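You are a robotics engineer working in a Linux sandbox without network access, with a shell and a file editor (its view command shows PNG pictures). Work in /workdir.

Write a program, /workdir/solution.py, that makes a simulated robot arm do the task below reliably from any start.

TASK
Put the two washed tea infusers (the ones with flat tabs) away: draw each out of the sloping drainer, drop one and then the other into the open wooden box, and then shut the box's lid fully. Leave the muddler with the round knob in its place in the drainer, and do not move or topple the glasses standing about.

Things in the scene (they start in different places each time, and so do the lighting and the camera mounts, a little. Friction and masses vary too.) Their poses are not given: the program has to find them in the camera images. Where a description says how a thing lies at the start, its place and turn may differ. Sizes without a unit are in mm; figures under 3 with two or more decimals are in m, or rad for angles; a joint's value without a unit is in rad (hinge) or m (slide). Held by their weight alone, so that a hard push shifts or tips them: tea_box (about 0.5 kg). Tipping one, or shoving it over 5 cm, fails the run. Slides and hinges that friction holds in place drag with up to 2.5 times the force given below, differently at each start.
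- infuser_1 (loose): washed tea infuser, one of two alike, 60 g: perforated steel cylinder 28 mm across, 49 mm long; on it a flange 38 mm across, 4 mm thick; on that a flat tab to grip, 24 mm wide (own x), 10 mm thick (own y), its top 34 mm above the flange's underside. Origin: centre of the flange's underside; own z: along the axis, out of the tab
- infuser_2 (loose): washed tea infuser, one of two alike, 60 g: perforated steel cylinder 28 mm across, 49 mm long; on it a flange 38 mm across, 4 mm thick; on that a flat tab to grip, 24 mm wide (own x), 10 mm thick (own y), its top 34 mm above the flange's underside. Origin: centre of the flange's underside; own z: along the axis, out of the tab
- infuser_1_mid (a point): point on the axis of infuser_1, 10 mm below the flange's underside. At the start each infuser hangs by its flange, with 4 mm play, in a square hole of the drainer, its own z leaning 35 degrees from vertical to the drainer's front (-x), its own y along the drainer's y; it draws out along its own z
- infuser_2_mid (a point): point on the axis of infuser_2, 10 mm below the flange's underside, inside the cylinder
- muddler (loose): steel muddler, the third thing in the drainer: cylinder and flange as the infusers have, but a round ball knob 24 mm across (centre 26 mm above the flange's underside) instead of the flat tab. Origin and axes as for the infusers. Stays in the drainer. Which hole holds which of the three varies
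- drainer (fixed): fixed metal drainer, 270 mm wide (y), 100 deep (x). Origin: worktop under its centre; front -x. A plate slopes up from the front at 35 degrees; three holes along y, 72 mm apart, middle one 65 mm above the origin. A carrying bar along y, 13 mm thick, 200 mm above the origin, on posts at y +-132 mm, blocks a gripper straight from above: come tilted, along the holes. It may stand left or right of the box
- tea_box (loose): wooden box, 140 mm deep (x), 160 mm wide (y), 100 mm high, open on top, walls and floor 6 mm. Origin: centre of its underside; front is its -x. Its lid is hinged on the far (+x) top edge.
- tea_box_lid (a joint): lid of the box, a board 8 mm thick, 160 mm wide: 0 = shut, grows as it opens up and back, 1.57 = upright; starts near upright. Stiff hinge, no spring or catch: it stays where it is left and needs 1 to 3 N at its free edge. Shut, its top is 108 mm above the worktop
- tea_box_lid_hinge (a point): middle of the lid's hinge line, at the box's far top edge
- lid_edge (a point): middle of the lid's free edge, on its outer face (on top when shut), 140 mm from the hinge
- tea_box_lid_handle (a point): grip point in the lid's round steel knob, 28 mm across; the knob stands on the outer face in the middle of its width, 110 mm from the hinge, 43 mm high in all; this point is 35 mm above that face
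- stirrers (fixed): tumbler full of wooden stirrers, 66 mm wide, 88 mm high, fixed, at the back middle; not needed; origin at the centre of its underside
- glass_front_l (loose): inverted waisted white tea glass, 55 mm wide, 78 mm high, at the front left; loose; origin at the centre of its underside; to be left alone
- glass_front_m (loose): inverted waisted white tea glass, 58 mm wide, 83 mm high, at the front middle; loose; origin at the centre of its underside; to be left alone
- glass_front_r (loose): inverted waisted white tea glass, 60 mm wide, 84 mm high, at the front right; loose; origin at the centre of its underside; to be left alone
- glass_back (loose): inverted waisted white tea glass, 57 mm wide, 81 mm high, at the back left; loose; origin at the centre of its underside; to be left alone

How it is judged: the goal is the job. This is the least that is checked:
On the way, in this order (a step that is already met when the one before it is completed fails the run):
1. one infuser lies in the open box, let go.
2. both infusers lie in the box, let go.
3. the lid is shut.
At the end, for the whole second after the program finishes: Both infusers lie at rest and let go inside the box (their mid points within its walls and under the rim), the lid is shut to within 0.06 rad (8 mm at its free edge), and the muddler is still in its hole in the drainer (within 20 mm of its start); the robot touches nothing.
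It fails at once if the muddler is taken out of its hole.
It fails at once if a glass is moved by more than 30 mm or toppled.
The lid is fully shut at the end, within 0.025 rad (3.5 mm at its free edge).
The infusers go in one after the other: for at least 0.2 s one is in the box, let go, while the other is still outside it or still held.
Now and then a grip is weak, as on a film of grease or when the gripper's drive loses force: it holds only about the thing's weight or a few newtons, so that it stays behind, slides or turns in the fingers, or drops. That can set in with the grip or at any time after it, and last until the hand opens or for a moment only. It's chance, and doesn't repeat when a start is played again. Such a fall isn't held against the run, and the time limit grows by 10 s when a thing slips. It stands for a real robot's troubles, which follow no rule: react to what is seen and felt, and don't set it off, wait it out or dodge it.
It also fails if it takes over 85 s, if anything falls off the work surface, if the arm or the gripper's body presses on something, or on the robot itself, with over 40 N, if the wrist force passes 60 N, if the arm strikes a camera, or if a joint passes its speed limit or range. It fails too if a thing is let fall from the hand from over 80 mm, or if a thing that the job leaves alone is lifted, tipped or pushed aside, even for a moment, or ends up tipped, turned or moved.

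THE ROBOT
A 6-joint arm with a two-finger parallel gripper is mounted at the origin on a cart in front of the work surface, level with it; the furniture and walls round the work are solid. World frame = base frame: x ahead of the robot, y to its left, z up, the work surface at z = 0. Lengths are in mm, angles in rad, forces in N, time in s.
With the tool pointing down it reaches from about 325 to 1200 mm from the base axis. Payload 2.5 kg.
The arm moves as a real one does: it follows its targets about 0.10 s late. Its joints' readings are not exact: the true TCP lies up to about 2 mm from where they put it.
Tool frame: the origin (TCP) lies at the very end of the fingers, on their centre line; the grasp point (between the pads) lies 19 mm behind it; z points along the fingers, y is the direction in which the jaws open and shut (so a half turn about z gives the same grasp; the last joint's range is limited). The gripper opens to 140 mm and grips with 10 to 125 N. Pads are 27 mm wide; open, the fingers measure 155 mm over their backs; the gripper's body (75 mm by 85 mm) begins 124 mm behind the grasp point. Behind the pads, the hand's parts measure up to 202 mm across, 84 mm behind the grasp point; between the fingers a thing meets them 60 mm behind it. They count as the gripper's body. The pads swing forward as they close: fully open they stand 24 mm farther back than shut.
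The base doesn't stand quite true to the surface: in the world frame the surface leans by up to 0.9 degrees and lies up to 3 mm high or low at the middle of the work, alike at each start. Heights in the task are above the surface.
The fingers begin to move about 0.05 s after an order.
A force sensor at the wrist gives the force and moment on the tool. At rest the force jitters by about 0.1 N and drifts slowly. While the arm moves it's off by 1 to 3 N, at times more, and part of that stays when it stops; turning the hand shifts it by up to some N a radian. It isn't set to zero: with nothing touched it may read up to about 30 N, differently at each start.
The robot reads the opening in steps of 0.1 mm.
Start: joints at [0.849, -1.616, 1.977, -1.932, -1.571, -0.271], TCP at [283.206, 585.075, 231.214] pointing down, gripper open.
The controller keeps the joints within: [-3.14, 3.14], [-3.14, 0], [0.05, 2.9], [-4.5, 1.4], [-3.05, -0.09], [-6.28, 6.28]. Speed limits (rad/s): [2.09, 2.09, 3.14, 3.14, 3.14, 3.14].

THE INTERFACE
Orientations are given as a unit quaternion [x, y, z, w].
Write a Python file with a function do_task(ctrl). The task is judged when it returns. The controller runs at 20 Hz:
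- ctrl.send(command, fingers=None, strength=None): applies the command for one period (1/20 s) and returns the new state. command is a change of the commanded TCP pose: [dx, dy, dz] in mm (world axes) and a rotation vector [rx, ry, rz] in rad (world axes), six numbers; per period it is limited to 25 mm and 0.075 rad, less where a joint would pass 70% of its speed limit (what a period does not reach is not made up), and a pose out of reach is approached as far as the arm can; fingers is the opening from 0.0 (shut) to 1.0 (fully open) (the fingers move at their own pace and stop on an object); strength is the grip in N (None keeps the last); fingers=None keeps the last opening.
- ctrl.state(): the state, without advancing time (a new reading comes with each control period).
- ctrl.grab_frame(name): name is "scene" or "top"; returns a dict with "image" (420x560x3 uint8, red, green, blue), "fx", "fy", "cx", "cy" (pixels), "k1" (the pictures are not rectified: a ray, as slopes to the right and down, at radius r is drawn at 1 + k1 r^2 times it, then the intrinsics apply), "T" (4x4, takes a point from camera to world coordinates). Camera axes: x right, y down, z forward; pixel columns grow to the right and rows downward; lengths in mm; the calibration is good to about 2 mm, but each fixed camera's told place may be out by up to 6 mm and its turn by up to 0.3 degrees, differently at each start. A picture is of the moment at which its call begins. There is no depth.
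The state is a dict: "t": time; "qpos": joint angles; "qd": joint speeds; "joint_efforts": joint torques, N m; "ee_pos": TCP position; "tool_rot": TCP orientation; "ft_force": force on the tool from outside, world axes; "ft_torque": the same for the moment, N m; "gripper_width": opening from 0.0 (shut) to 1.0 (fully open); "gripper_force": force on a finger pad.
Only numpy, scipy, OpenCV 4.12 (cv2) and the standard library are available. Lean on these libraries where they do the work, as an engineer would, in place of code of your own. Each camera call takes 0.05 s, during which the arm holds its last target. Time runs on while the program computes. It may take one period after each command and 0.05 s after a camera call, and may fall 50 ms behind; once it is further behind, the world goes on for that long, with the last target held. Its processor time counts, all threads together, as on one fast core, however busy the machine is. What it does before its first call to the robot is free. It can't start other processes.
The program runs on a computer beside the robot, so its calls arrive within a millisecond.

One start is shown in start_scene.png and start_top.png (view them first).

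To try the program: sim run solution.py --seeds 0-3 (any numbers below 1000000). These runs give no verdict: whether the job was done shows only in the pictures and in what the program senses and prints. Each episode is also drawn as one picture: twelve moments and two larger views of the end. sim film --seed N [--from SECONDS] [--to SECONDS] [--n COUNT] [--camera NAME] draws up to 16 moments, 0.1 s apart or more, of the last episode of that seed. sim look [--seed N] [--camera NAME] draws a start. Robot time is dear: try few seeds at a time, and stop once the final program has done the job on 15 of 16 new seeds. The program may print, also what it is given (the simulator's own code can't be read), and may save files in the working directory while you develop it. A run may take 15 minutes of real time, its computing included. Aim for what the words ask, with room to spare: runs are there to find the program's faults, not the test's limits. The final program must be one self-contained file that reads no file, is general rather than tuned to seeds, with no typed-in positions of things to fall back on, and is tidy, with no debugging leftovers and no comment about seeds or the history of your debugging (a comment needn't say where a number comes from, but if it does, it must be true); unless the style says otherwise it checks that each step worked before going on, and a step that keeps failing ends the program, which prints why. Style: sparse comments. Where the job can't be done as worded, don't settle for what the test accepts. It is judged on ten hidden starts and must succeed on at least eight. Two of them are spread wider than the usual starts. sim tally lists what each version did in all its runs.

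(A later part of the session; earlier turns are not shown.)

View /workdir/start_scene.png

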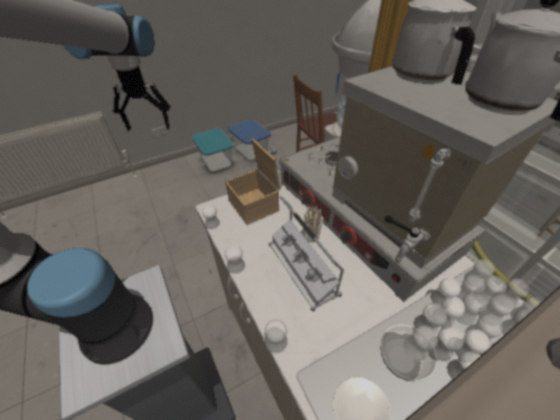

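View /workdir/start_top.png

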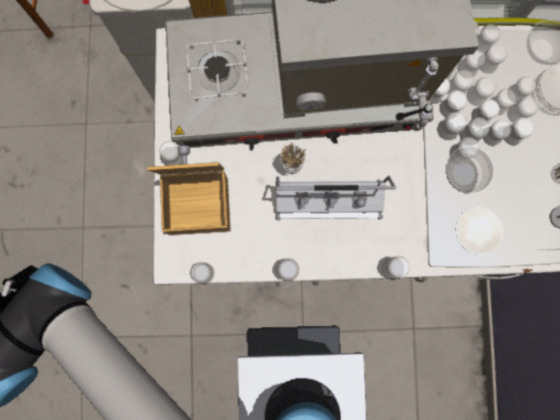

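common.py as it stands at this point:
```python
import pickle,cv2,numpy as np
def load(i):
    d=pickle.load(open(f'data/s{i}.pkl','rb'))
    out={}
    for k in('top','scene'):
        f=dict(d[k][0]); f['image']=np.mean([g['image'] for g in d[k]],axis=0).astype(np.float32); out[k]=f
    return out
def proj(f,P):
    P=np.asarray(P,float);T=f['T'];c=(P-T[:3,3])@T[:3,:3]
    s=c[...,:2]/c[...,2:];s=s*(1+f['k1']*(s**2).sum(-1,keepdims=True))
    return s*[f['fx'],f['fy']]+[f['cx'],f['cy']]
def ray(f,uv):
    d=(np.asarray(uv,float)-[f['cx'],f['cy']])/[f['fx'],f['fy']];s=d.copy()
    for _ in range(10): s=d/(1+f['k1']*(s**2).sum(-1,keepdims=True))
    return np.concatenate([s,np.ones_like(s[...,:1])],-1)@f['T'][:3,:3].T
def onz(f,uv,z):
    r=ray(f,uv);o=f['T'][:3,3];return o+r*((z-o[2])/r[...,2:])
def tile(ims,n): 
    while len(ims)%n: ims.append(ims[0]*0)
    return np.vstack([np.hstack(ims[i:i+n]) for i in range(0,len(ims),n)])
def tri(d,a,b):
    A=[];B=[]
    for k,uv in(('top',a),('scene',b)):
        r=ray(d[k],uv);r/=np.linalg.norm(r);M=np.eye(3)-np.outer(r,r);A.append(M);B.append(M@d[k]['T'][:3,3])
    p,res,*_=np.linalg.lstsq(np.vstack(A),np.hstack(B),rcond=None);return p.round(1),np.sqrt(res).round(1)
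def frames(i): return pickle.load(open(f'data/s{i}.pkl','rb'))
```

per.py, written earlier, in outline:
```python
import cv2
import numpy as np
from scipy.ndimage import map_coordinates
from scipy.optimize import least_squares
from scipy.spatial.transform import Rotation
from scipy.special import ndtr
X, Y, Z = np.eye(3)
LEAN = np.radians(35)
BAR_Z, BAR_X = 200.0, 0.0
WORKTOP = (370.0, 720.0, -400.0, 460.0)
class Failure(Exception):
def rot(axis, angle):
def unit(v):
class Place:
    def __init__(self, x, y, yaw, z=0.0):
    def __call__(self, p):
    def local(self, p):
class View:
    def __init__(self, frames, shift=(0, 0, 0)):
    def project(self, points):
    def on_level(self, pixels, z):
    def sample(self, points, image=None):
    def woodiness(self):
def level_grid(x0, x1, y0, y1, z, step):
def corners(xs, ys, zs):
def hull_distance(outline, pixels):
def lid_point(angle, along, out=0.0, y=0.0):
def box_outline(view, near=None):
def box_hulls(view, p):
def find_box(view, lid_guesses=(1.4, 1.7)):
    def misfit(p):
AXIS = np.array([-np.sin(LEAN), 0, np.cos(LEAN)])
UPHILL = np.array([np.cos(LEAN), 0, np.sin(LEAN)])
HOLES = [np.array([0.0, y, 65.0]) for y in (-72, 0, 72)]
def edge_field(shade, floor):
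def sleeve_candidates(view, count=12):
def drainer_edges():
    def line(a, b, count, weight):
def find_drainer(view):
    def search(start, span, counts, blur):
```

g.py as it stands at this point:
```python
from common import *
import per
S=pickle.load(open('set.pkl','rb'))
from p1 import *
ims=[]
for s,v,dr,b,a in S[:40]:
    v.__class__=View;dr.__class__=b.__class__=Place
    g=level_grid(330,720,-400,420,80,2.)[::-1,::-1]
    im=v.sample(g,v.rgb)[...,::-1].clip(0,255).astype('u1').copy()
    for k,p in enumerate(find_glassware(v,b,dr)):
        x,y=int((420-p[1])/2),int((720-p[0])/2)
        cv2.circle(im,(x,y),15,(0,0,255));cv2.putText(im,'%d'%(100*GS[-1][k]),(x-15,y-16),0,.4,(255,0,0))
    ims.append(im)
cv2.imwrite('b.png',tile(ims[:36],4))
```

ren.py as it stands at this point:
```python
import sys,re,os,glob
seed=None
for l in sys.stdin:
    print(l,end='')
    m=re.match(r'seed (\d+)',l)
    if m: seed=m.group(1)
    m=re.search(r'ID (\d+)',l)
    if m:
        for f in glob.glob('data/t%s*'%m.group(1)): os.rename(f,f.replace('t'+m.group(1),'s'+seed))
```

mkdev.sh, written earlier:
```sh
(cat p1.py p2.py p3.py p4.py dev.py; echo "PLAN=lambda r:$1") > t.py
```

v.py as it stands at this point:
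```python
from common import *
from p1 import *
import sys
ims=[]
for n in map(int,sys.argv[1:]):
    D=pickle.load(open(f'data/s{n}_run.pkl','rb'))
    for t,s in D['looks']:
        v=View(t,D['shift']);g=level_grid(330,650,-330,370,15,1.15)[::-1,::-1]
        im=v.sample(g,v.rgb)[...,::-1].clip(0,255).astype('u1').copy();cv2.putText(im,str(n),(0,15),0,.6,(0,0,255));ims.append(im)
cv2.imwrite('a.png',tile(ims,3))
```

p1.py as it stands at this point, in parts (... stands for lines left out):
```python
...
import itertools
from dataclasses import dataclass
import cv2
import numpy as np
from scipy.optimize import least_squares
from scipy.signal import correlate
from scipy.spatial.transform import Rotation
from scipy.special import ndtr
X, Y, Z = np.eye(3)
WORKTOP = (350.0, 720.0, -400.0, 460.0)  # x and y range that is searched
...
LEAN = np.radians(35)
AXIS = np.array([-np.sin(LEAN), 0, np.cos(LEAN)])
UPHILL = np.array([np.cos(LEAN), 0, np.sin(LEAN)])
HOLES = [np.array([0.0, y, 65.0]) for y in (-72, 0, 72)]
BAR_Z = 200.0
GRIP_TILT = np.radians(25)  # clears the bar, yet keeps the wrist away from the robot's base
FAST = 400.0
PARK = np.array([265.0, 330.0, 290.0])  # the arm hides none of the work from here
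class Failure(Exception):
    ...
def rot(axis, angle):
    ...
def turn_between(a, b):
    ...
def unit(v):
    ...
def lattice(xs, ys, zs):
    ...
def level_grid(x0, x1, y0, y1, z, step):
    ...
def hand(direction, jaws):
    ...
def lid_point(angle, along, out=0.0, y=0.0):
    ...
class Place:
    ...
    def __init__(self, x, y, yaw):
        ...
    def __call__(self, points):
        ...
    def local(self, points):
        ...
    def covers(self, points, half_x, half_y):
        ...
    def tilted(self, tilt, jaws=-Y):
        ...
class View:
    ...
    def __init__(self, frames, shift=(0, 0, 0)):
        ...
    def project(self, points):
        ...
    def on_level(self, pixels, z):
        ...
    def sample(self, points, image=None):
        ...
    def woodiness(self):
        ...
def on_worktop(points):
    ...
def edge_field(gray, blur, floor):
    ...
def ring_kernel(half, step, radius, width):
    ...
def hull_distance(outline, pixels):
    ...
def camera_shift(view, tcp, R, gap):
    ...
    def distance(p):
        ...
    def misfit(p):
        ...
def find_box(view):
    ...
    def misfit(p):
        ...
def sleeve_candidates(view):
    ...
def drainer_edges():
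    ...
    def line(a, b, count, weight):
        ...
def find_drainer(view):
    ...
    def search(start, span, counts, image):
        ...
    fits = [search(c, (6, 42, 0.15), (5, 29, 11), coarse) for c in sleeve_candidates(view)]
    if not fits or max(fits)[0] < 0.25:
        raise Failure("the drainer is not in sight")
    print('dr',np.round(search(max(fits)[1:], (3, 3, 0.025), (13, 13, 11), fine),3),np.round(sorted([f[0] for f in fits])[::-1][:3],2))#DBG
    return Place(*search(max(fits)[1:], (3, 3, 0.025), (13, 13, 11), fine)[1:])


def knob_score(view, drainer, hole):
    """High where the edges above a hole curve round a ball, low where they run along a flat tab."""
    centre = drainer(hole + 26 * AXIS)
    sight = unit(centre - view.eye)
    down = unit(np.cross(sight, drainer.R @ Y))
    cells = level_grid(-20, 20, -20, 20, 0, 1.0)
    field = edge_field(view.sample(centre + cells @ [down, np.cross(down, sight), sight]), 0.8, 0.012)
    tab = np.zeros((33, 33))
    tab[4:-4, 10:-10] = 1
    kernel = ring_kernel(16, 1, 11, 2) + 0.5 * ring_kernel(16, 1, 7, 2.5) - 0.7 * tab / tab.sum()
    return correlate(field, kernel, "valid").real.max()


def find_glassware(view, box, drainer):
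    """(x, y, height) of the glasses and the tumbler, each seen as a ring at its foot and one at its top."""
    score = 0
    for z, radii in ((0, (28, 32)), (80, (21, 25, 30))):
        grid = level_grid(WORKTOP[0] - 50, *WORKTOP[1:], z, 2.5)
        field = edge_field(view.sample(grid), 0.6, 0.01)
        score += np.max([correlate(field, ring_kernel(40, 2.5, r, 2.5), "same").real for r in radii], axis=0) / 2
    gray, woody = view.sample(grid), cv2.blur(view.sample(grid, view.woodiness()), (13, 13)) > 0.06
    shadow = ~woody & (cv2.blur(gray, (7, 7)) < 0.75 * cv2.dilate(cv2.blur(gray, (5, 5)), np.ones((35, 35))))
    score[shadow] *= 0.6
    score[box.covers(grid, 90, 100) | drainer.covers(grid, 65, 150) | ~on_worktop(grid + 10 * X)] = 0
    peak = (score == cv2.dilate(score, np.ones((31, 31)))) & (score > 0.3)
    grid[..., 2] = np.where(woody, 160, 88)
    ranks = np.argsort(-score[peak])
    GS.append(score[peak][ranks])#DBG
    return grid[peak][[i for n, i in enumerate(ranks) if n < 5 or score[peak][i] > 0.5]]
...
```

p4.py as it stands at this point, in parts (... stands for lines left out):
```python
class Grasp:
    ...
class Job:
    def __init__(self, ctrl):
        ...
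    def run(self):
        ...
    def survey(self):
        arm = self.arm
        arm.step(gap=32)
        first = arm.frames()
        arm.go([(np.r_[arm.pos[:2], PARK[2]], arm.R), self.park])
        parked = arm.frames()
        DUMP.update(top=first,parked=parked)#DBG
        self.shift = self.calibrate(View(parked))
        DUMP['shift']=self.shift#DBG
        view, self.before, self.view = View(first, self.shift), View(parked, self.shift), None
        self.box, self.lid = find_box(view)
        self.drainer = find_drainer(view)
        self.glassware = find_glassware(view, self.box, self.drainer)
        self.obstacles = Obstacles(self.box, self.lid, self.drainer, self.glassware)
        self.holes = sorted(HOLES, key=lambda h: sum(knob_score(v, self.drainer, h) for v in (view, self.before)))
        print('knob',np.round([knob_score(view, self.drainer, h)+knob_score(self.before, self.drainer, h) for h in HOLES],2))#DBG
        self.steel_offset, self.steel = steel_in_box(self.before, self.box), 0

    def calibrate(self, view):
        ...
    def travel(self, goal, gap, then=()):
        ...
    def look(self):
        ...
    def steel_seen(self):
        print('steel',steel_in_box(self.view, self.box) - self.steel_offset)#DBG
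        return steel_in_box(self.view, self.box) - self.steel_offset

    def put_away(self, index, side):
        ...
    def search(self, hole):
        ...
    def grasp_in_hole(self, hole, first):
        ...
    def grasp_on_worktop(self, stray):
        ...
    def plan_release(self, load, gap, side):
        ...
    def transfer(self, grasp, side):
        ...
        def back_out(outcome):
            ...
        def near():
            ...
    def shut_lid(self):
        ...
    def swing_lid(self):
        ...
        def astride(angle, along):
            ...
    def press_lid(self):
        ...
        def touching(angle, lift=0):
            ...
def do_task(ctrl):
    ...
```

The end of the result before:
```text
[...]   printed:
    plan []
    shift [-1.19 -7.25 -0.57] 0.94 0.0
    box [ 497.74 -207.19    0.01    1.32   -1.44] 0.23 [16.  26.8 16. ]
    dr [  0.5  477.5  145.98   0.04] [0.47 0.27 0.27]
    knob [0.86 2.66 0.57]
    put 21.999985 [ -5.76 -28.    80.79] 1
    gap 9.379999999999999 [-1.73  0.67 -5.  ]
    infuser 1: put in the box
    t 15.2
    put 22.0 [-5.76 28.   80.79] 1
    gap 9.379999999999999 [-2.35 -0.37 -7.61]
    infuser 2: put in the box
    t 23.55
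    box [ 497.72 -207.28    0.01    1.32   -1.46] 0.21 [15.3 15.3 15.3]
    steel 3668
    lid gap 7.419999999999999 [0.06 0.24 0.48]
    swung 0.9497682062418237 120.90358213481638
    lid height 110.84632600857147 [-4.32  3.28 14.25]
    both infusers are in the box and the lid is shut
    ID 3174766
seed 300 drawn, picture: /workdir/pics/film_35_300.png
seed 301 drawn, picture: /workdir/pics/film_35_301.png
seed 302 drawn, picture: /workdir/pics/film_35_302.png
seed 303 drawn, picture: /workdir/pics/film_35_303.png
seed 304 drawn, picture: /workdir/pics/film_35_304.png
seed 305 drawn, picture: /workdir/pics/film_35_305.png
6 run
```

```bash
cd /workdir; cat > v3.py <<'E'
from common import *
exec(open('p1.py').read())
import sys
ims=[]
for n in sys.argv[1:]:
    D=pickle.load(open(f'data/s{n}_run.pkl','rb'));v=View(D['top'],D['shift']);dr=find_drainer(v)
    for v in (v,View(D['parked'],D['shift'])):
        g=level_grid(-45,50,-140,140,0,.33)[::-1,::-1]
        im=v.sample(dr(np.array([0,0,65])+26*AXIS+g),v.rgb)[...,::-1];ims.append((im*150/np.percentile(im,70)).clip(0,255).astype('u1'))
        print([round(knob_score(v,dr,h),2) for h in HOLES[::-1]])
cv2.imwrite('a.png',tile(ims,2))
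E
python3 v3.py 300 302 303
```

View /workdir/a.png

View /workdir/pics/film_35_300.png

```text
dr [ 4.87000e-01  5.25715e+02  1.83222e+02 -6.00000e-02] [0.45 0.43 0.43]
[np.float64(0.35), np.float64(0.62), np.float64(0.54)]
[np.float64(0.32), np.float64(0.61), np.float64(0.57)]
dr [5.05000e-01 5.11435e+02 5.50110e+01 2.50000e-02] [0.45 0.36 0.15]
[np.float64(0.28), np.float64(0.59), np.float64(1.17)]
[np.float64(0.26), np.float64(0.6), np.float64(1.18)]
dr [ 6.05000e-01  5.06172e+02  8.99850e+01 -6.00000e-02] [0.53 0.35 0.17]
[np.float64(0.96), np.float64(0.4), np.float64(0.47)]
[np.float64(0.95), np.float64(0.38), np.float64(0.48)]
```

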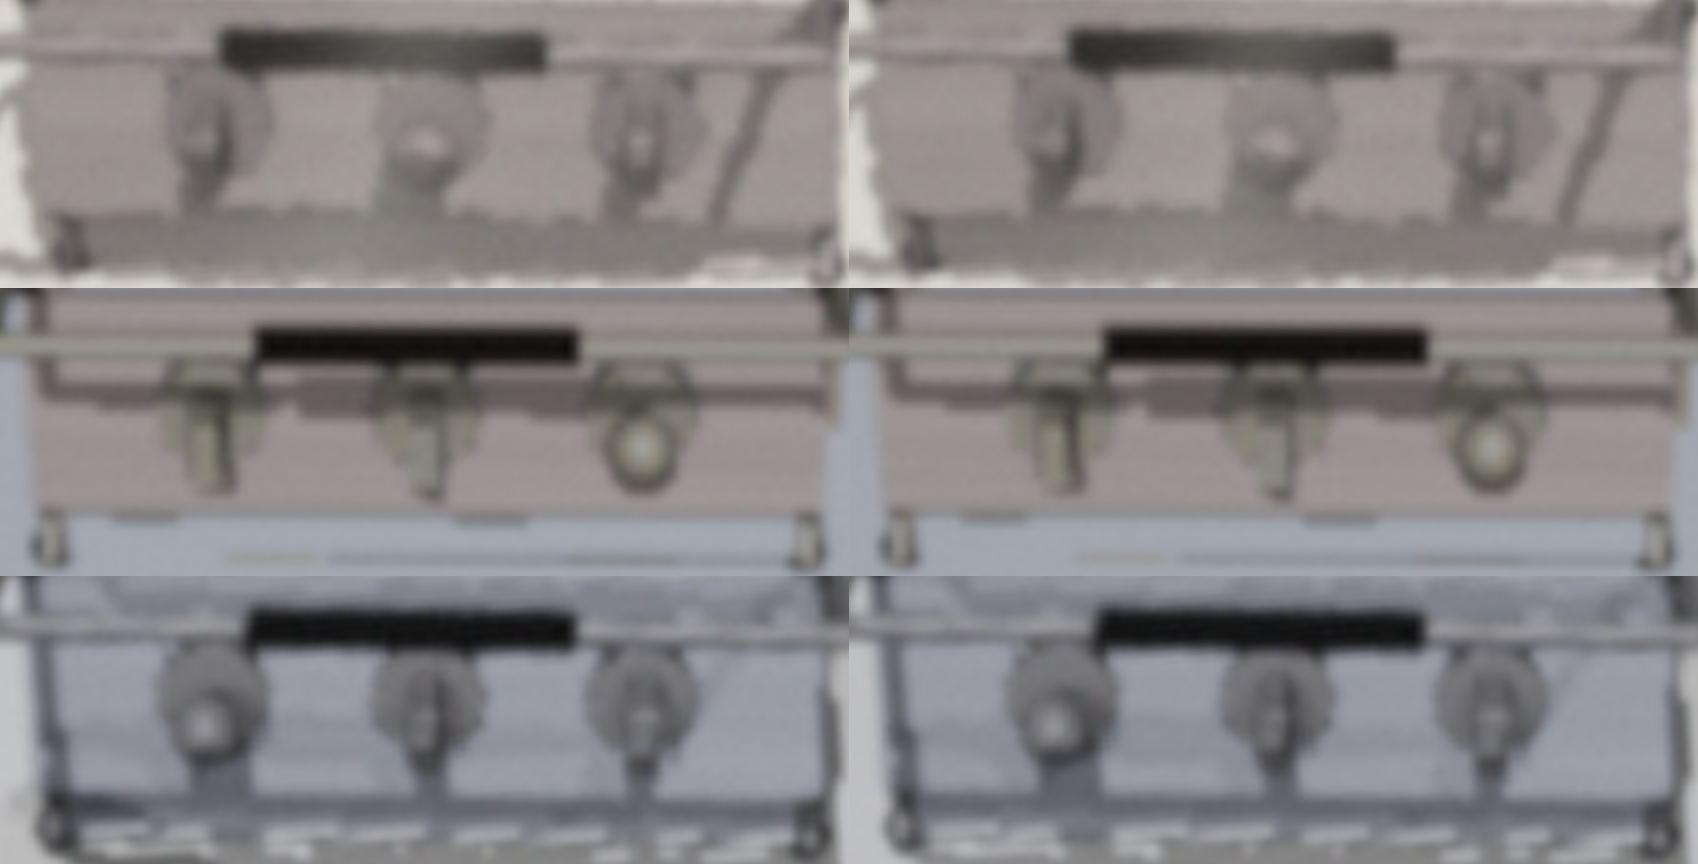

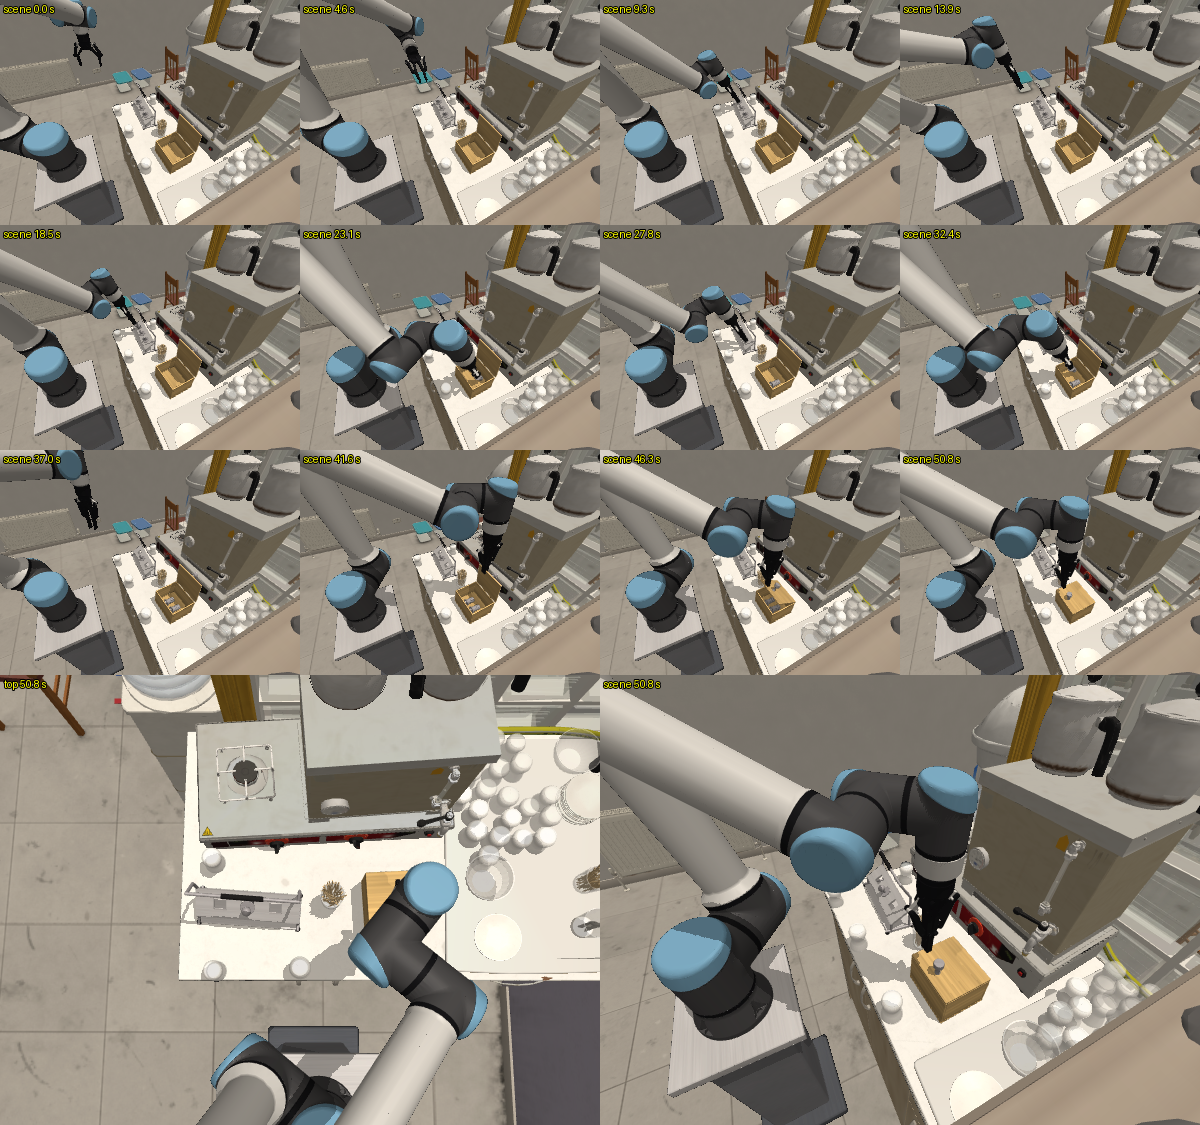

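```bash
cd /workdir; cat > g.py <<'E'
from common import *
import per,io,contextlib
S=pickle.load(open('set.pkl','rb'))
from p1 import *
lab=pickle.load(open('lab0.pkl','rb'));lab[167]=1
L=[(s,v,dr) for s,v,dr,b,a in S if s not in(116,158)]
for n,k in((300,1),(301,2),(302,0),(303,2),(304,0),(305,1),(20,2),(21,0),(22,0),(23,0),(24,1),(25,2),(26,2)):
    D=pickle.load(open(f'data/s{n}_run.pkl','rb'));v=View(D['top'],D['shift'])
    with contextlib.redirect_stdout(io.StringIO()): L.append((n,v,find_drainer(v)))
    lab[n]=k
def fld(v,dr,h):
    c=dr(h+26*AXIS);s=unit(c-v.eye);d=unit(np.cross(s,dr.R@Y))
    return edge_field(v.sample(c+level_grid(-20,20,-20,20,0,1.)@[d,np.cross(d,s),s]),.8,.012)
R=[]
for s,v,dr in L:
    v.__class__=View;dr.__class__=Place
    sc=np.array([knob_score(v,dr,h) for h in HOLES]);F=[fld(v,dr,h) for h in HOLES]
    def sim(a,b):
        t=b[7:-7,11:-11];return correlate(a[4:-4,8:-8],t,'valid').real.max()/np.sqrt((abs(t)**2).sum()*(abs(a[7:-7,11:-11])**2).sum())
    R.append((s,sc,np.array([sim(F[(k+1)%3],F[(k+2)%3])+sim(F[(k+2)%3],F[(k+1)%3]) for k in range(3)])/2,lab[s]))
for w in(0,.5,1,1.5,2.5,100):
    m=sorted(((sc+w*o)[k]-np.delete(sc+w*o,k).max(),s) for s,sc,o,k in R);med=m[len(m)//2][0];print(w,[(round(float(a/med),2),s) for a,s in m[:8]])
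E
python3 g.py
```

```text
0 [(-0.22, 167), (0.1, 300), (0.22, 106), (0.31, 206), (0.38, 209), (0.43, 23), (0.44, 20), (0.54, 200)]
0.5 [(-0.15, 167), (0.23, 300), (0.32, 106), (0.38, 23), (0.39, 206), (0.42, 209), (0.53, 144), (0.57, 20)]
1 [(-0.1, 167), (0.32, 300), (0.35, 23), (0.39, 106), (0.41, 144), (0.44, 209), (0.45, 206), (0.53, 151)]
1.5 [(-0.07, 167), (0.33, 144), (0.33, 23), (0.39, 300), (0.41, 151), (0.44, 106), (0.46, 209), (0.48, 103)]
2.5 [(-0.02, 167), (0.22, 144), (0.25, 151), (0.3, 23), (0.38, 103), (0.45, 300), (0.48, 209), (0.49, 219)]
100 [(-0.38, 151), (-0.23, 132), (-0.21, 144), (-0.02, 103), (0.07, 305), (0.09, 23), (0.1, 3), (0.16, 167)]
```

```bash
cd /workdir; python3 - <<'E'
s=open('p1.py').read()
a=s.index("def knob_score");b=s.index("def find_glassware")
s=s[:a]+'''def knob_scores(view, drainer):
    """Per hole, high where the edges curve round a ball while the other two holes look alike."""
    fields = []
    for hole in HOLES:
        centre = drainer(hole + 26 * AXIS)
        sight = unit(centre - view.eye)
        down = unit(np.cross(sight, drainer.R @ Y))
        patch = centre + level_grid(-20, 20, -20, 20, 0, 1.0) @ [down, np.cross(down, sight), sight]
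        fields.append(edge_field(view.sample(patch), 0.8, 0.012))
    tab = np.zeros((33, 33))
    tab[4:-4, 10:-10] = 1
    ball = ring_kernel(16, 1, 11, 2) + 0.5 * ring_kernel(16, 1, 7, 2.5) - 0.7 * tab / tab.sum()

    def likeness(a, b):
        core = np.s_[7:-7, 11:-11]
        overlap = correlate(a[4:-4, 8:-8], b[core], "valid").real.max()
        return overlap / (np.linalg.norm(a[core]) * np.linalg.norm(b[core]))

    return np.array([correlate(fields[i], ball, "valid").real.max()
                     + 0.6 * (likeness(fields[i - 1], fields[i - 2]) + likeness(fields[i - 2], fields[i - 1]))
                     for i in range(3)])


'''+s[b:]
open('p1.py','w').write(s)
s=open('p4.py').read()
a=s.index("        self.holes = sorted(");b=s.index("        self.steel_offset")
s=s[:a]+'''        scores = knob_scores(view, self.drainer) + knob_scores(self.before, self.drainer)
        self.holes = [HOLES[i] for i in np.argsort(scores)]  # the muddler's comes last
        print('knob',scores)#DBG
'''+s[b:]
open('p4.py','w').write(s)
E
cat > dev2.py <<'E'
_run=Job.run
def run(self):
    try: _run(self)
    finally:
        self.arm.go([(np.r_[self.arm.pos[:2],300],self.arm.R),self.park]);self.arm.wait(3)
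        fr=self.arm.frames();DUMP['end']=fr;v=View(fr,self.shift)
        b0,_=find_box(self.before)
        print('END glass',find_glassware(self.before,b0,self.drainer)[:,:2].tolist(),find_glassware(v,b0,self.drainer)[:,:2].tolist())
        still_in_hole(v,self.before,self.drainer,self.holes[2])
Job.run=run
E
cat > dev3.py <<'E'
_s=Job.survey
def sv(self):
    _s(self);self.holes=[self.holes[2],self.holes[1],self.holes[0]]
Job.survey=sv
E
sh mkdev.sh "[]"; cat dev2.py dev3.py >> t.py; sim run t.py --seeds 310 | python3 ren.py
sh mkdev.sh "[r.uniform(0.7,1.7)]"; cat dev2.py >> t.py; sim run t.py --seeds 311-314 | python3 ren.py
```

```text
seed 310: ran (52.0 s, 0.6 s of it while the program computed)
  peaks (forces smoothed over 0.04 s; joint_speed as a share of its limit): {'wrist_N': 17.2, 'joint_speed': 0.59}
  printed:
    plan []
    shift [-1.59 -2.34 -0.47] 0.97 0.0
    box [514.22 245.59   0.05   1.33  -1.  ] 0.27 [14.6 14.6 14.6]
    dr [  0.56 553.53 -25.18   0.06] [0.49 0.25 0.25]
    knob [1.4  3.36 1.6 ]
    put 21.999996 [-5.76 28.   80.79] 1
    gap 22.39999999999999 [-0.41 -0.44 -1.62]
    infuser 1: it is the muddler
    t 9.9083
    put 21.999996 [-5.76 28.   80.79] 1
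    gap 9.379999999999999 [-0.16 -0.09 -0.91]
    weak 12.3083 8.841738849878311 9.52
    infuser 1: it stayed behind
    t 14.0583
    box [514.24 245.62   0.05   1.33  -1.  ] 0.27 [15. 15. 15.]
    hole 0.97 put 21.999985 [-5.76 28.   80.79] 1
    gap 9.379999999999999 [-1.56 -1.13 -6.52]
    infuser 1: put in the box
    t 28.5833
    put 21.999992 [ -5.76 -28.    80.79] 1
    gap 9.379999999999999 [-0.11 -0.28 -1.32]
    weak 31.4833 14.633010774850845 9.239999999999998
    infuser 2: put in the box
    t 36.0833
    box [513.95 245.6    0.05   1.33  -1.02] 0.27 [15.  15.  26.6]
    steel 4016
    lid gap 7.419999999999999 [ 0.39 -0.53  0.66]
    swung 0.9438893283118392 122.31044127897125
    lid height 107.4764133207378 [-6.43 -1.33 15.6 ]
    box [514.21 245.63   0.05   1.33  -1.01] 0.26 [14.2 14.2 14.2]
    END glass [[367.5, 5.0], [362.5, 285.0], [665.0, 287.5], [372.5, -230.0], [660.0, -10.0]] [[367.5, 5.0], [665.0, 287.5], [362.5, 285.0], [372.5, -230.0], [660.0, -10.0]]
    hole 0.96 both infusers are in the box and the lid is shut
    ID 3114732
seed 310 drawn, picture: /workdir/pics/film_36_310.png
1 run
seed 311: ran (59.62 s, 1.52 s of it while the program computed)
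  peaks (forces smoothed over 0.04 s; joint_speed as a share of its limit): {'wrist_N': 15.28, 'joint_speed': 0.62}
  printed:
    plan [1.3739735851694421]
    shift [-7.42 -3.66 -0.74] 0.78 0.02
    box [528.11 201.86  -0.13   1.53  -1.09] 0.28 [15. 15. 15.]
    dr [  0.49 498.2  -87.28   0.04] [0.43 0.19 0.19]
    knob [2.34 0.59 0.92]
    put 21.999992 [-5.76 28.   80.79] 1
    gap 9.379999999999999 [ 0.24 -0.09  0.  ]
    INJECT 10.1 [436.52 -70.79 186.42]
    infuser 1: it slipped out of the hand
    t 10.65
    box [528.21 201.83  -0.13   1.53  -1.11] 0.29 [15.1 15.1 15.1]
    hole 0.54 steel 0
    stray [ 22.84 353.5  -80.5    4.45] opt -24 46 0 19.0; opt -24 46 -0.25 22.0; opt -24 46 -0.5 21.6; opt -38 44 0 5.0; opt -38 44 -0.25 8.4; opt -38 44 -0.5 13.9; opt 22 40 0 40.0; opt 22 40 0.25 40.0; opt 22 40 -0.25 40.0; opt 22 40 0.5 19.6; opt 22 40 -0.5 26.0; opt -24 38 0 19.0; opt -24 38 -0.25 22.0; opt -24 38 -0.5 21.6; put 11.999985 [25.26 28.   73.19] 15
    gap 28.419999999999995 [ 0.   -0.65 -1.67]
    infuser 1: put in the box
    t 24.7
    put 21.999989 [ -5.76 -28.    80.79] 1
    gap 9.379999999999999 [-0.07 -0.03  0.26]
    weak 28.15 11.648157835006714 9.52
    infuser 2: it stayed behind
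    t 29.9
    box [528.34 201.88  -0.13   1.53  -1.11] 0.28 [14.9 14.9 14.9]
    hole 0.92 put 22.000004 [ -5.76 -28.    80.79] 1
    gap 9.379999999999999 [-1.26 -0.7  -3.84]
    infuser 2: put in the box
    t 42.8
    box [528.15 201.92  -0.13   1.53  -1.08] 0.28 [14.8 14.8 14.8]
    steel 3816
    lid gap 7.419999999999999 [ 0.27 -0.3   0.43]
    swung 0.9421749475190946 122.35748678382221
    lid height 107.65477473515374 [-5.45 -0.15 13.72]
    box [528.34 201.88  -0.13   1.53  -1.09] 0.28 [14.9 14.9 14.9]
    END glass [[372.5, 275.0], [372.5, -2.5], [372.5, -237.5], [657.5, 300.0], [667.5, -45.0]] [[360.0, 12.5], [372.5, 275.0], [657.5, 300.0], [372.5, -237.5], [667.5, -45.0]]
    hole 0.99 both infusers are in the box and the lid is shut
    ID 3315691
seed 312: ran (66.14 s, 8.84 s of it while the program computed)
  peaks (forces smoothed over 0.04 s; joint_speed as a share of its limit): {'wrist_N': 7.96, 'joint_speed': 0.58}
  printed:
    plan [1.1972041140640135]
    shift [ 4.21  1.71 -0.22] 0.95 0.07
    box [493.56 240.99   0.03   1.38  -1.16] 0.22 [12.7 12.7 12.7]
    dr [   0.52  540.02 -164.79   -0.17] [0.46 0.22 0.16]
    knob [3.98 1.08 1.2 ]
    put 22.0 [-5.76 28.   80.79] 1
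    gap 9.379999999999999 [-0.59 -0.4  -1.9 ]
    INJECT 9.9667 [ 485.06 -155.22  166.51]
    infuser 1: it slipped out of the hand
    t 10.5167
    box [493.68 241.01   0.03   1.38  -1.18] 0.23 [12.8 12.8 12.8]
    hole 0.14 steel 0
    stray [ 11.04 707.5  239.     1.83] box [493.68 241.01   0.03   1.38  -1.18] 0.23 [12.8 12.8 12.8]
    hole 0.13 steel 0
    stray [ 11.28 704.5  107.     1.44] put 21.999989 [-5.76 28.   80.79] 1
    gap 0.0 [ 0.05 -0.   -0.22]
    infuser 1: the grip missed
    t 22.7833
    box [493.65 241.05   0.03   1.38  -1.18] 0.22 [12.6 12.6 21.5]
    hole 0.13 steel 0
    stray [ 11.47 703.   108.5    1.44] box [493.56 240.94   0.03   1.38  -1.16] 0.24 [13.2 13.2 13.2]
    hole 0.13 steel 0
    stray [  9.47 707.5   42.5    1.44] put 22.000004 [-5.76 28.   80.79] 1
    gap 0.0 [ 0.08 -0.18 -0.24]
    infuser 1: the grip missed
    t 34.4333
    box [493.61 241.03   0.03   1.38  -1.17] 0.22 [12.6 12.6 12.6]
    hole 0.13 steel 0
    stray [ 11.1  703.   108.5    1.44] box [493.64 240.99   0.03   1.38  -1.18] 0.23 [13.2 13.2 13.2]
    hole 0.13 steel 0
    stray [ 10.66 718.    33.5    4.58] put 21.99998 [-5.76 28.   80.79] 1
    gap 0.0 [ 0.05 -0.4  -0.09]
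    infuser 1: the grip missed
    t 47.1083
    box [493.65 240.95   0.03   1.38  -1.19] 0.25 [14.1 14.1 14.1]
    hole 0.13 steel 0
    stray [ 10.77 703.   107.     1.44] box [493.6  240.96   0.03   1.38  -1.18] 0.24 [13.7 13.7 22.2]
    hole 0.13 steel 0
    stray [ 11.05 704.5  -74.5    4.71] put 21.99998 [-5.76 28.   80.79] 1
    gap 0.0 [ 0.01 -0.3  -0.1 ]
    infuser 1: the grip missed
    t 59.4333
    box [493.65 240.96   0.03   1.38  -1.19] 0.25 [14. 14. 14.]
    hole 0.13 steel 0
    stray [ 10.9  707.5  245.     1.83] box [493.65 241.01   0.03   1.38  -1.17] 0.23 [13. 13. 13.]
    hole 0.13 steel 0
    stray [ 10.23 706.    44.     1.44] box [493.62 241.01   0.03   1.38  -1.18] 0.23 [13. 13. 13.]
    END glass [[367.5, 32.5], [360.0, 267.5], [365.0, -227.5], [597.5, 92.5], [655.0, 300.0]] [[367.5, 32.5], [360.0, 267.5], [365.0, -227.5], [597.5, 92.5], [655.0, 300.0]]
    hole 1.0 stopped: infuser 1 cannot be got into the box
    ID 3187335
seed 313: ran (47.5 s, 0.55 s of it while the program computed)
  peaks (forces smoothed over 0.04 s; joint_speed as a share of its limit): {'wrist_N': 14.93, 'joint_speed': 0.6}
  printed:
    plan [1.6585770792856411]
    shift [-2.95 -8.74 -0.64] 0.93 0.04
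    box [492.2  158.72   0.06   1.35  -1.03] 0.25 [12.6 16.4 20.3]
    dr [  0.58 516.53 -92.98  -0.04] [0.53 0.48 0.18]
    knob [3.51 0.89 1.4 ]
    put 21.999992 [-5.76 28.   80.79] 1
    gap 9.379999999999999 [-0.06 -0.59 -0.82]
    weak 8.8583 9.265813529491425 9.52
    infuser 1: it stayed behind
    t 10.6083
    box [492.26 158.76   0.06   1.35  -1.09] 0.26 [13.5 18.  17.7]
    hole 0.93 put 21.999992 [-5.76 28.   80.79] 1
    gap 9.379999999999999 [-1.34 -0.22 -3.51]
    infuser 1: put in the box
    t 24.0083
    put 21.999996 [ -5.76 -28.    80.79] 1
    gap 9.379999999999999 [-0.21 -0.34 -0.69]
    infuser 2: put in the box
    t 31.3583
    box [491.98 158.76   0.06   1.36  -1.08] 0.25 [13.1 13.1 18.6]
    steel 3552
    lid gap 7.419999999999999 [0.19 0.21 0.69]
    swung 0.9377158513082937 121.87443475198096
    lid height 108.14205256925808 [-5.73  0.42 14.13]
    box [492.28 158.76   0.06   1.35  -1.1 ] 0.25 [13.  13.1 18. ]
    END glass [[377.5, 10.0], [365.0, 270.0], [640.0, 35.0], [625.0, 312.5], [372.5, -230.0]] [[377.5, 10.0], [365.0, 270.0], [640.0, 37.5], [625.0, 312.5], [372.5, -230.0]]
    hole 1.0 both infusers are in the box and the lid is shut
    ID 3087072
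seed 314: ran (50.09 s, 1.34 s of it while the program computed)
  peaks (forces smoothed over 0.04 s; joint_speed as a share of its limit): {'wrist_N': 16.73, 'joint_speed': 0.58}
  printed:
    plan [0.868049720513756]
    shift [ 1.44 -0.82 -0.99] 0.65 0.01
    box [ 513.37 -174.55   -0.06    1.52   -1.48] 0.25 [12.8 12.8 12.8]
    dr [  0.51 535.54  72.52   0.03] [0.45 0.19 0.19]
    knob [2.   1.95 3.97]
    put 21.999996 [ -5.76 -28.    80.79] 1
    gap 9.379999999999999 [ 0.05 -0.12  0.51]
    INJECT 9.7583 [496.54  71.34 120.02]
    infuser 1: it slipped out of the hand
    t 10.3083
    box [ 513.43 -174.55   -0.06    1.52   -1.47] 0.25 [12.6 12.6 12.6]
    hole -0.07 steel 0
    stray [ 28.55 367.    63.5    3.14] opt -38 44 0.25 5.1; put 11.999992 [ 33.81 -28.    67.38] 1
    gap 26.879999999999995 [-0.77 -0.12 -1.74]
    infuser 1: put in the box
    t 23.3583
    put 22.000008 [-5.76 28.   80.79] 1
    gap 9.379999999999999 [-0.19  0.04 -0.4 ]
    infuser 2: put in the box
    t 31.2083
    box [ 513.5  -174.57   -0.06    1.52   -1.48] 0.25 [12.7 12.7 12.7]
    steel 3808
    lid gap 7.419999999999999 [-0.63 -0.03  0.12]
    swung 0.9473061282658144 120.81804477512462
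    lid height 110.476799855284 [-5.72  2.93 15.27]
    box [ 513.39 -174.56   -0.06    1.52   -1.48] 0.25 [12.7 12.7 12.7]
    END glass [[367.5, 20.0], [372.5, -257.5], [635.0, 262.5], [370.0, 267.5], [630.0, -5.0]] [[365.0, 17.5], [372.5, -257.5], [635.0, 262.5], [370.0, 267.5], [630.0, -7.5]]
    hole 1.0 both infusers are in the box and the lid is shut
    ID 3135149
seed 311 drawn, picture: /workdir/pics/film_40_311.png
seed 312 drawn, picture: /workdir/pics/film_40_312.png
seed 313 drawn, picture: /workdir/pics/film_40_313.png
seed 314 drawn, picture: /workdir/pics/film_40_314.png
4 run
```

```bash
cd /workdir; python3 - <<'E'
from common import *
exec(open('p1.py').read())
np.set_printoptions(suppress=True,precision=1,linewidth=200)
for n,t in ((300,9.33),(310,12.3),(311,28.15),(313,8.86),(303,17.5),(310,31.48)):
  print(n)
  L=pickle.load(open(f'data/s{n}_run.pkl','rb'))['log']
  for s in L:
    if t-.3<s['t']<t+.4: print('  %.2f'%s['t'],s['ee_pos'],s['ft_force'],'%.1f %.1f'%(s['gripper_width']*140,s['gripper_force']))
ims=[]
for n in (310,311,313,314):
    D=pickle.load(open(f'data/s{n}_run.pkl','rb'));b,_=find_box(View(D['parked'],D['shift']));v=View(D['end'],D['shift'])
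    g=b(level_grid(-100,100,-110,110,108,.5)[::-1,::-1]);im=v.sample(g,v.rgb)[...,::-1].clip(0,255).astype('u1').copy();cv2.rectangle(im,(60,60),(380,340),(0,0,255));ims.append(im)
cv2.imwrite('b.png',tile(ims,4))
E
sim film --seed 312 --from 9.8 --to 12.8 --n 16 --camera top
```

View /workdir/b.png

View /workdir/pics/film_40_312.png

```text
300
  9.03 [522.2 255.6  75.4] [-8.8  1.  -0.1] 11.6 0.4
  9.08 [522.2 255.6  75.4] [-9.   0.9 -0.1] 9.4 13.6
  9.13 [522.2 255.6  75.4] [-8.9  0.8 -0.3] 9.4 13.6
  9.18 [522.2 255.6  75.5] [-11.6   0.2   3.1] 7.7 46.1
  9.23 [522.1 255.6  75.5] [-8.3  0.8 -0.6] 7.7 45.7
  9.28 [521.8 255.7  75.8] [-8.   0.8 -0.8] 7.7 45.6
  9.33 [521.4 255.6  76.3] [-8.   1.  -1.1] 9.5 8.6
  9.38 [520.6 255.7  77.5] [-7.9  0.5 -0.9] 9.9 2.1
  9.43 [519.4 255.7  79.2] [-8.4  1.  -0.8] 9.9 1.5
  9.48 [517.8 255.8  81.4] [-8.3  1.8 -1.4] 9.9 1.5
  9.53 [515.8 256.   84.2] [-8.   1.4 -1. ] 9.9 1.3
  9.58 [513.6 256.1  87.5] [-9.4  1.6 -2.1] 9.9 1.2
  9.63 [511.1 256.2  91.1] [-8.5  1.  -1.6] 9.9 0.8
  9.68 [508.4 256.4  95. ] [-7.9  1.5 -1. ] 6.2 0.0
310
  12.01 [550.  -97.5  75.3] [ 4.1 -9.2  1.4] 11.6 0.4
  12.06 [550.  -97.5  75.4] [ 3.8 -9.   1.7] 9.4 13.4
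  12.11 [550.  -97.5  75.4] [ 4.  -9.2  1.5] 9.4 13.4
  12.16 [550.  -97.6  75.5] [ 0.8 -8.9  4.8] 7.8 45.7
  12.21 [549.9 -97.6  75.6] [ 4.8 -9.6  0.6] 7.8 45.2
  12.26 [549.7 -97.5  75.8] [ 5.5 -9.5  0.2] 7.8 45.1
  12.31 [549.3 -97.6  76.4] [ 5.5 -9.4 -0. ] 9.5 8.8
  12.36 [548.4 -97.6  77.5] [ 5.5 -9.4 -0.3] 9.8 3.2
  12.41 [547.2 -97.7  79.2] [ 4.9 -9.8  0.4] 9.8 2.7
  12.46 [545.6 -97.7  81.4] [  4.3 -10.2   0. ] 9.8 2.5
  12.51 [543.6 -97.8  84.2] [ 4.1 -9.9  0.2] 9.8 2.4
  12.56 [541.4 -98.   87.5] [ 4.6 -9.2 -0.4] 9.8 2.2
  12.61 [538.9 -98.2  91.1] [ 5.3 -9.4 -0.2] 9.8 1.9
  12.66 [536.2 -98.3  95. ] [ 4.9 -8.9  0.7] 9.8 1.3
311
  27.85 [487.1 -15.7  75.3] [ 0.4 -6.3  0.7] 11.6 0.5
  27.90 [487.1 -15.7  75.4] [ 1.5 -4.5  0.2] 9.4 13.5
  27.95 [487.1 -15.7  75.3] [ 1.6 -4.6  0.2] 9.4 13.5
  28.00 [487.1 -15.8  75.4] [-1.9 -4.1  3.9] 7.8 45.6
  28.05 [487.  -15.8  75.5] [ 2.  -4.4 -0.3] 7.8 45.0
  28.10 [486.8 -15.7  75.8] [ 2.2 -4.4 -0. ] 7.8 45.0
  28.15 [486.3 -15.7  76.4] [ 2.2 -4.3 -0.4] 9.5 11.6
  28.20 [485.5 -15.7  77.4] [ 1.6 -4.2 -0.4] 9.9 2.5
  28.25 [484.3 -15.8  79.1] [ 1.7 -3.9 -0.3] 9.9 1.9
  28.30 [482.7 -15.8  81.4] [ 1.9 -4.7 -0.3] 9.9 1.8
  28.35 [480.7 -15.9  84.2] [ 1.3 -4.8 -0.6] 9.9 1.6
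  28.40 [478.5 -16.   87.5] [ 1.6 -4.6 -0.7] 9.9 1.5
  28.45 [476.  -16.2  91.1] [ 1.4 -4.5 -0.2] 9.9 1.3
  28.50 [473.3 -16.3  95. ] [ 2.3 -4.3  0.5] 9.7 0.7
313
  8.61 [508.6 -92.7  75.3] [-2.5 -3.  -5.3] 9.4 13.0
  8.66 [508.6 -92.7  75.3] [-2.7 -3.1 -5.3] 9.4 13.0
  8.71 [508.7 -92.8  75.5] [-7.3 -2.2 -0.1] 8.0 44.0
  8.76 [508.5 -92.8  75.5] [-2.2 -2.8 -5.9] 8.0 43.2
  8.81 [508.4 -92.7  75.8] [-1.5 -3.1 -6.6] 8.0 43.1
  8.86 [507.9 -92.7  76.3] [-1.4 -3.2 -6.5] 9.5 9.3
  8.91 [507.  -92.6  77.4] [-1.2 -3.6 -6.5] 9.7 6.6
  8.96 [505.9 -92.6  79.1] [-1.9 -3.5 -7.4] 9.7 6.1
  9.01 [504.2 -92.5  81.4] [-2.5 -3.6 -7.5] 9.7 5.7
  9.06 [502.3 -92.5  84.2] [-2.1 -3.6 -6.9] 9.7 5.3
  9.11 [500.  -92.4  87.5] [-1.8 -3.1 -6.7] 9.7 4.8
  9.16 [497.5 -92.3  91.1] [-2.4 -3.5 -6.2] 9.7 4.3
  9.21 [494.9 -92.2  95. ] [-2.6 -3.9 -6.9] 9.4 3.9
  9.26 [492.1 -92.2  99. ] [-2.7 -3.8 -6.1] 0.7 0.0
303
  17.21 [494.   18.6  75.3] [-10.3   1.7   4.2] 9.4 13.2
  17.26 [494.   18.5  75.5] [-13.8   1.9   8. ] 7.7 45.9
  17.31 [493.9  18.5  75.6] [-8.9  1.1  2.5] 7.7 45.2
  17.36 [493.7  18.5  75.8] [-7.7  1.2  1.2] 7.7 45.1
  17.41 [493.3  18.6  76.4] [-7.7  1.4  0.7] 7.7 45.1
  17.46 [492.4  18.6  77.5] [-7.2  1.6  1. ] 7.7 45.1
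  17.51 [491.2  18.8  79.1] [-8.   1.9  0.6] 9.5 9.8
  17.56 [489.6  18.9  81.4] [-7.8  1.5  0.5] 9.7 7.0
  17.61 [487.6  19.   84.1] [-8.   0.7  0.8] 9.7 6.4
  17.66 [485.4  19.1  87.5] [-7.5  2.3  1.1] 7.4 46.4
  17.71 [482.9  19.3  91.1] [-7.4  1.4  1.3] 7.4 46.4
  17.76 [480.3  19.4  95. ] [-7.   2.1  1.1] 7.4 46.4
  17.81 [477.5  19.6  99. ] [-6.4  2.1  1.7] 7.4 46.4
  17.86 [474.7  19.7 103.1] [-6.6  1.8  1.9] 7.4 46.4
310
  31.18 [541.4  46.2  75.4] [ 4.  -9.6  1.4] 11.6 0.5
  31.23 [541.4  46.2  75.4] [ 3.7 -9.4  1.9] 9.4 13.6
  31.28 [541.4  46.3  75.4] [ 4.1 -9.4  1.9] 9.4 13.6
  31.33 [541.4  46.2  75.5] [ 0.6 -9.3  5.5] 7.7 45.8
  31.38 [541.3  46.1  75.5] [ 5.5 -9.5  0.4] 7.7 45.1
  31.43 [541.1  46.2  75.8] [ 5.4 -9.6  0.3] 7.7 45.1
  31.48 [540.6  46.2  76.4] [ 5.8 -9.7 -0.3] 9.2 14.6
  31.53 [539.8  46.1  77.5] [ 6.  -9.6 -0.7] 9.4 13.0
  31.58 [538.6  46.1  79.1] [ 5.6 -9.  -0.7] 9.4 12.5
  31.63 [537.   46.   81.4] [  5.6 -10.    0.1] 9.4 12.4
  31.68 [535.   45.9  84.2] [ 5.  -9.4  0. ] 9.4 12.4
  31.73 [532.8  45.7  87.5] [ 4.4 -9.  -0.5] 9.4 12.4
  31.78 [530.2  45.6  91.1] [ 4.7 -8.1 -0.2] 9.4 12.4
  31.83 [527.6  45.4  94.9] [ 4.9 -9.3  0. ] 9.4 12.4
box [514.2 245.6   0.1   1.3  -1. ] 0.26 [14.2 14.2 14.2]
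box [528.3 201.9  -0.1   1.5  -1.1] 0.28 [14.9 14.9 14.9]
box [492.3 158.8   0.1   1.4  -1.1] 0.25 [13.  13.1 18. ]
box [ 513.4 -174.6   -0.1    1.5   -1.5] 0.25 [12.7 12.7 12.7]
picture: /workdir/pics/part_3_312.png
```

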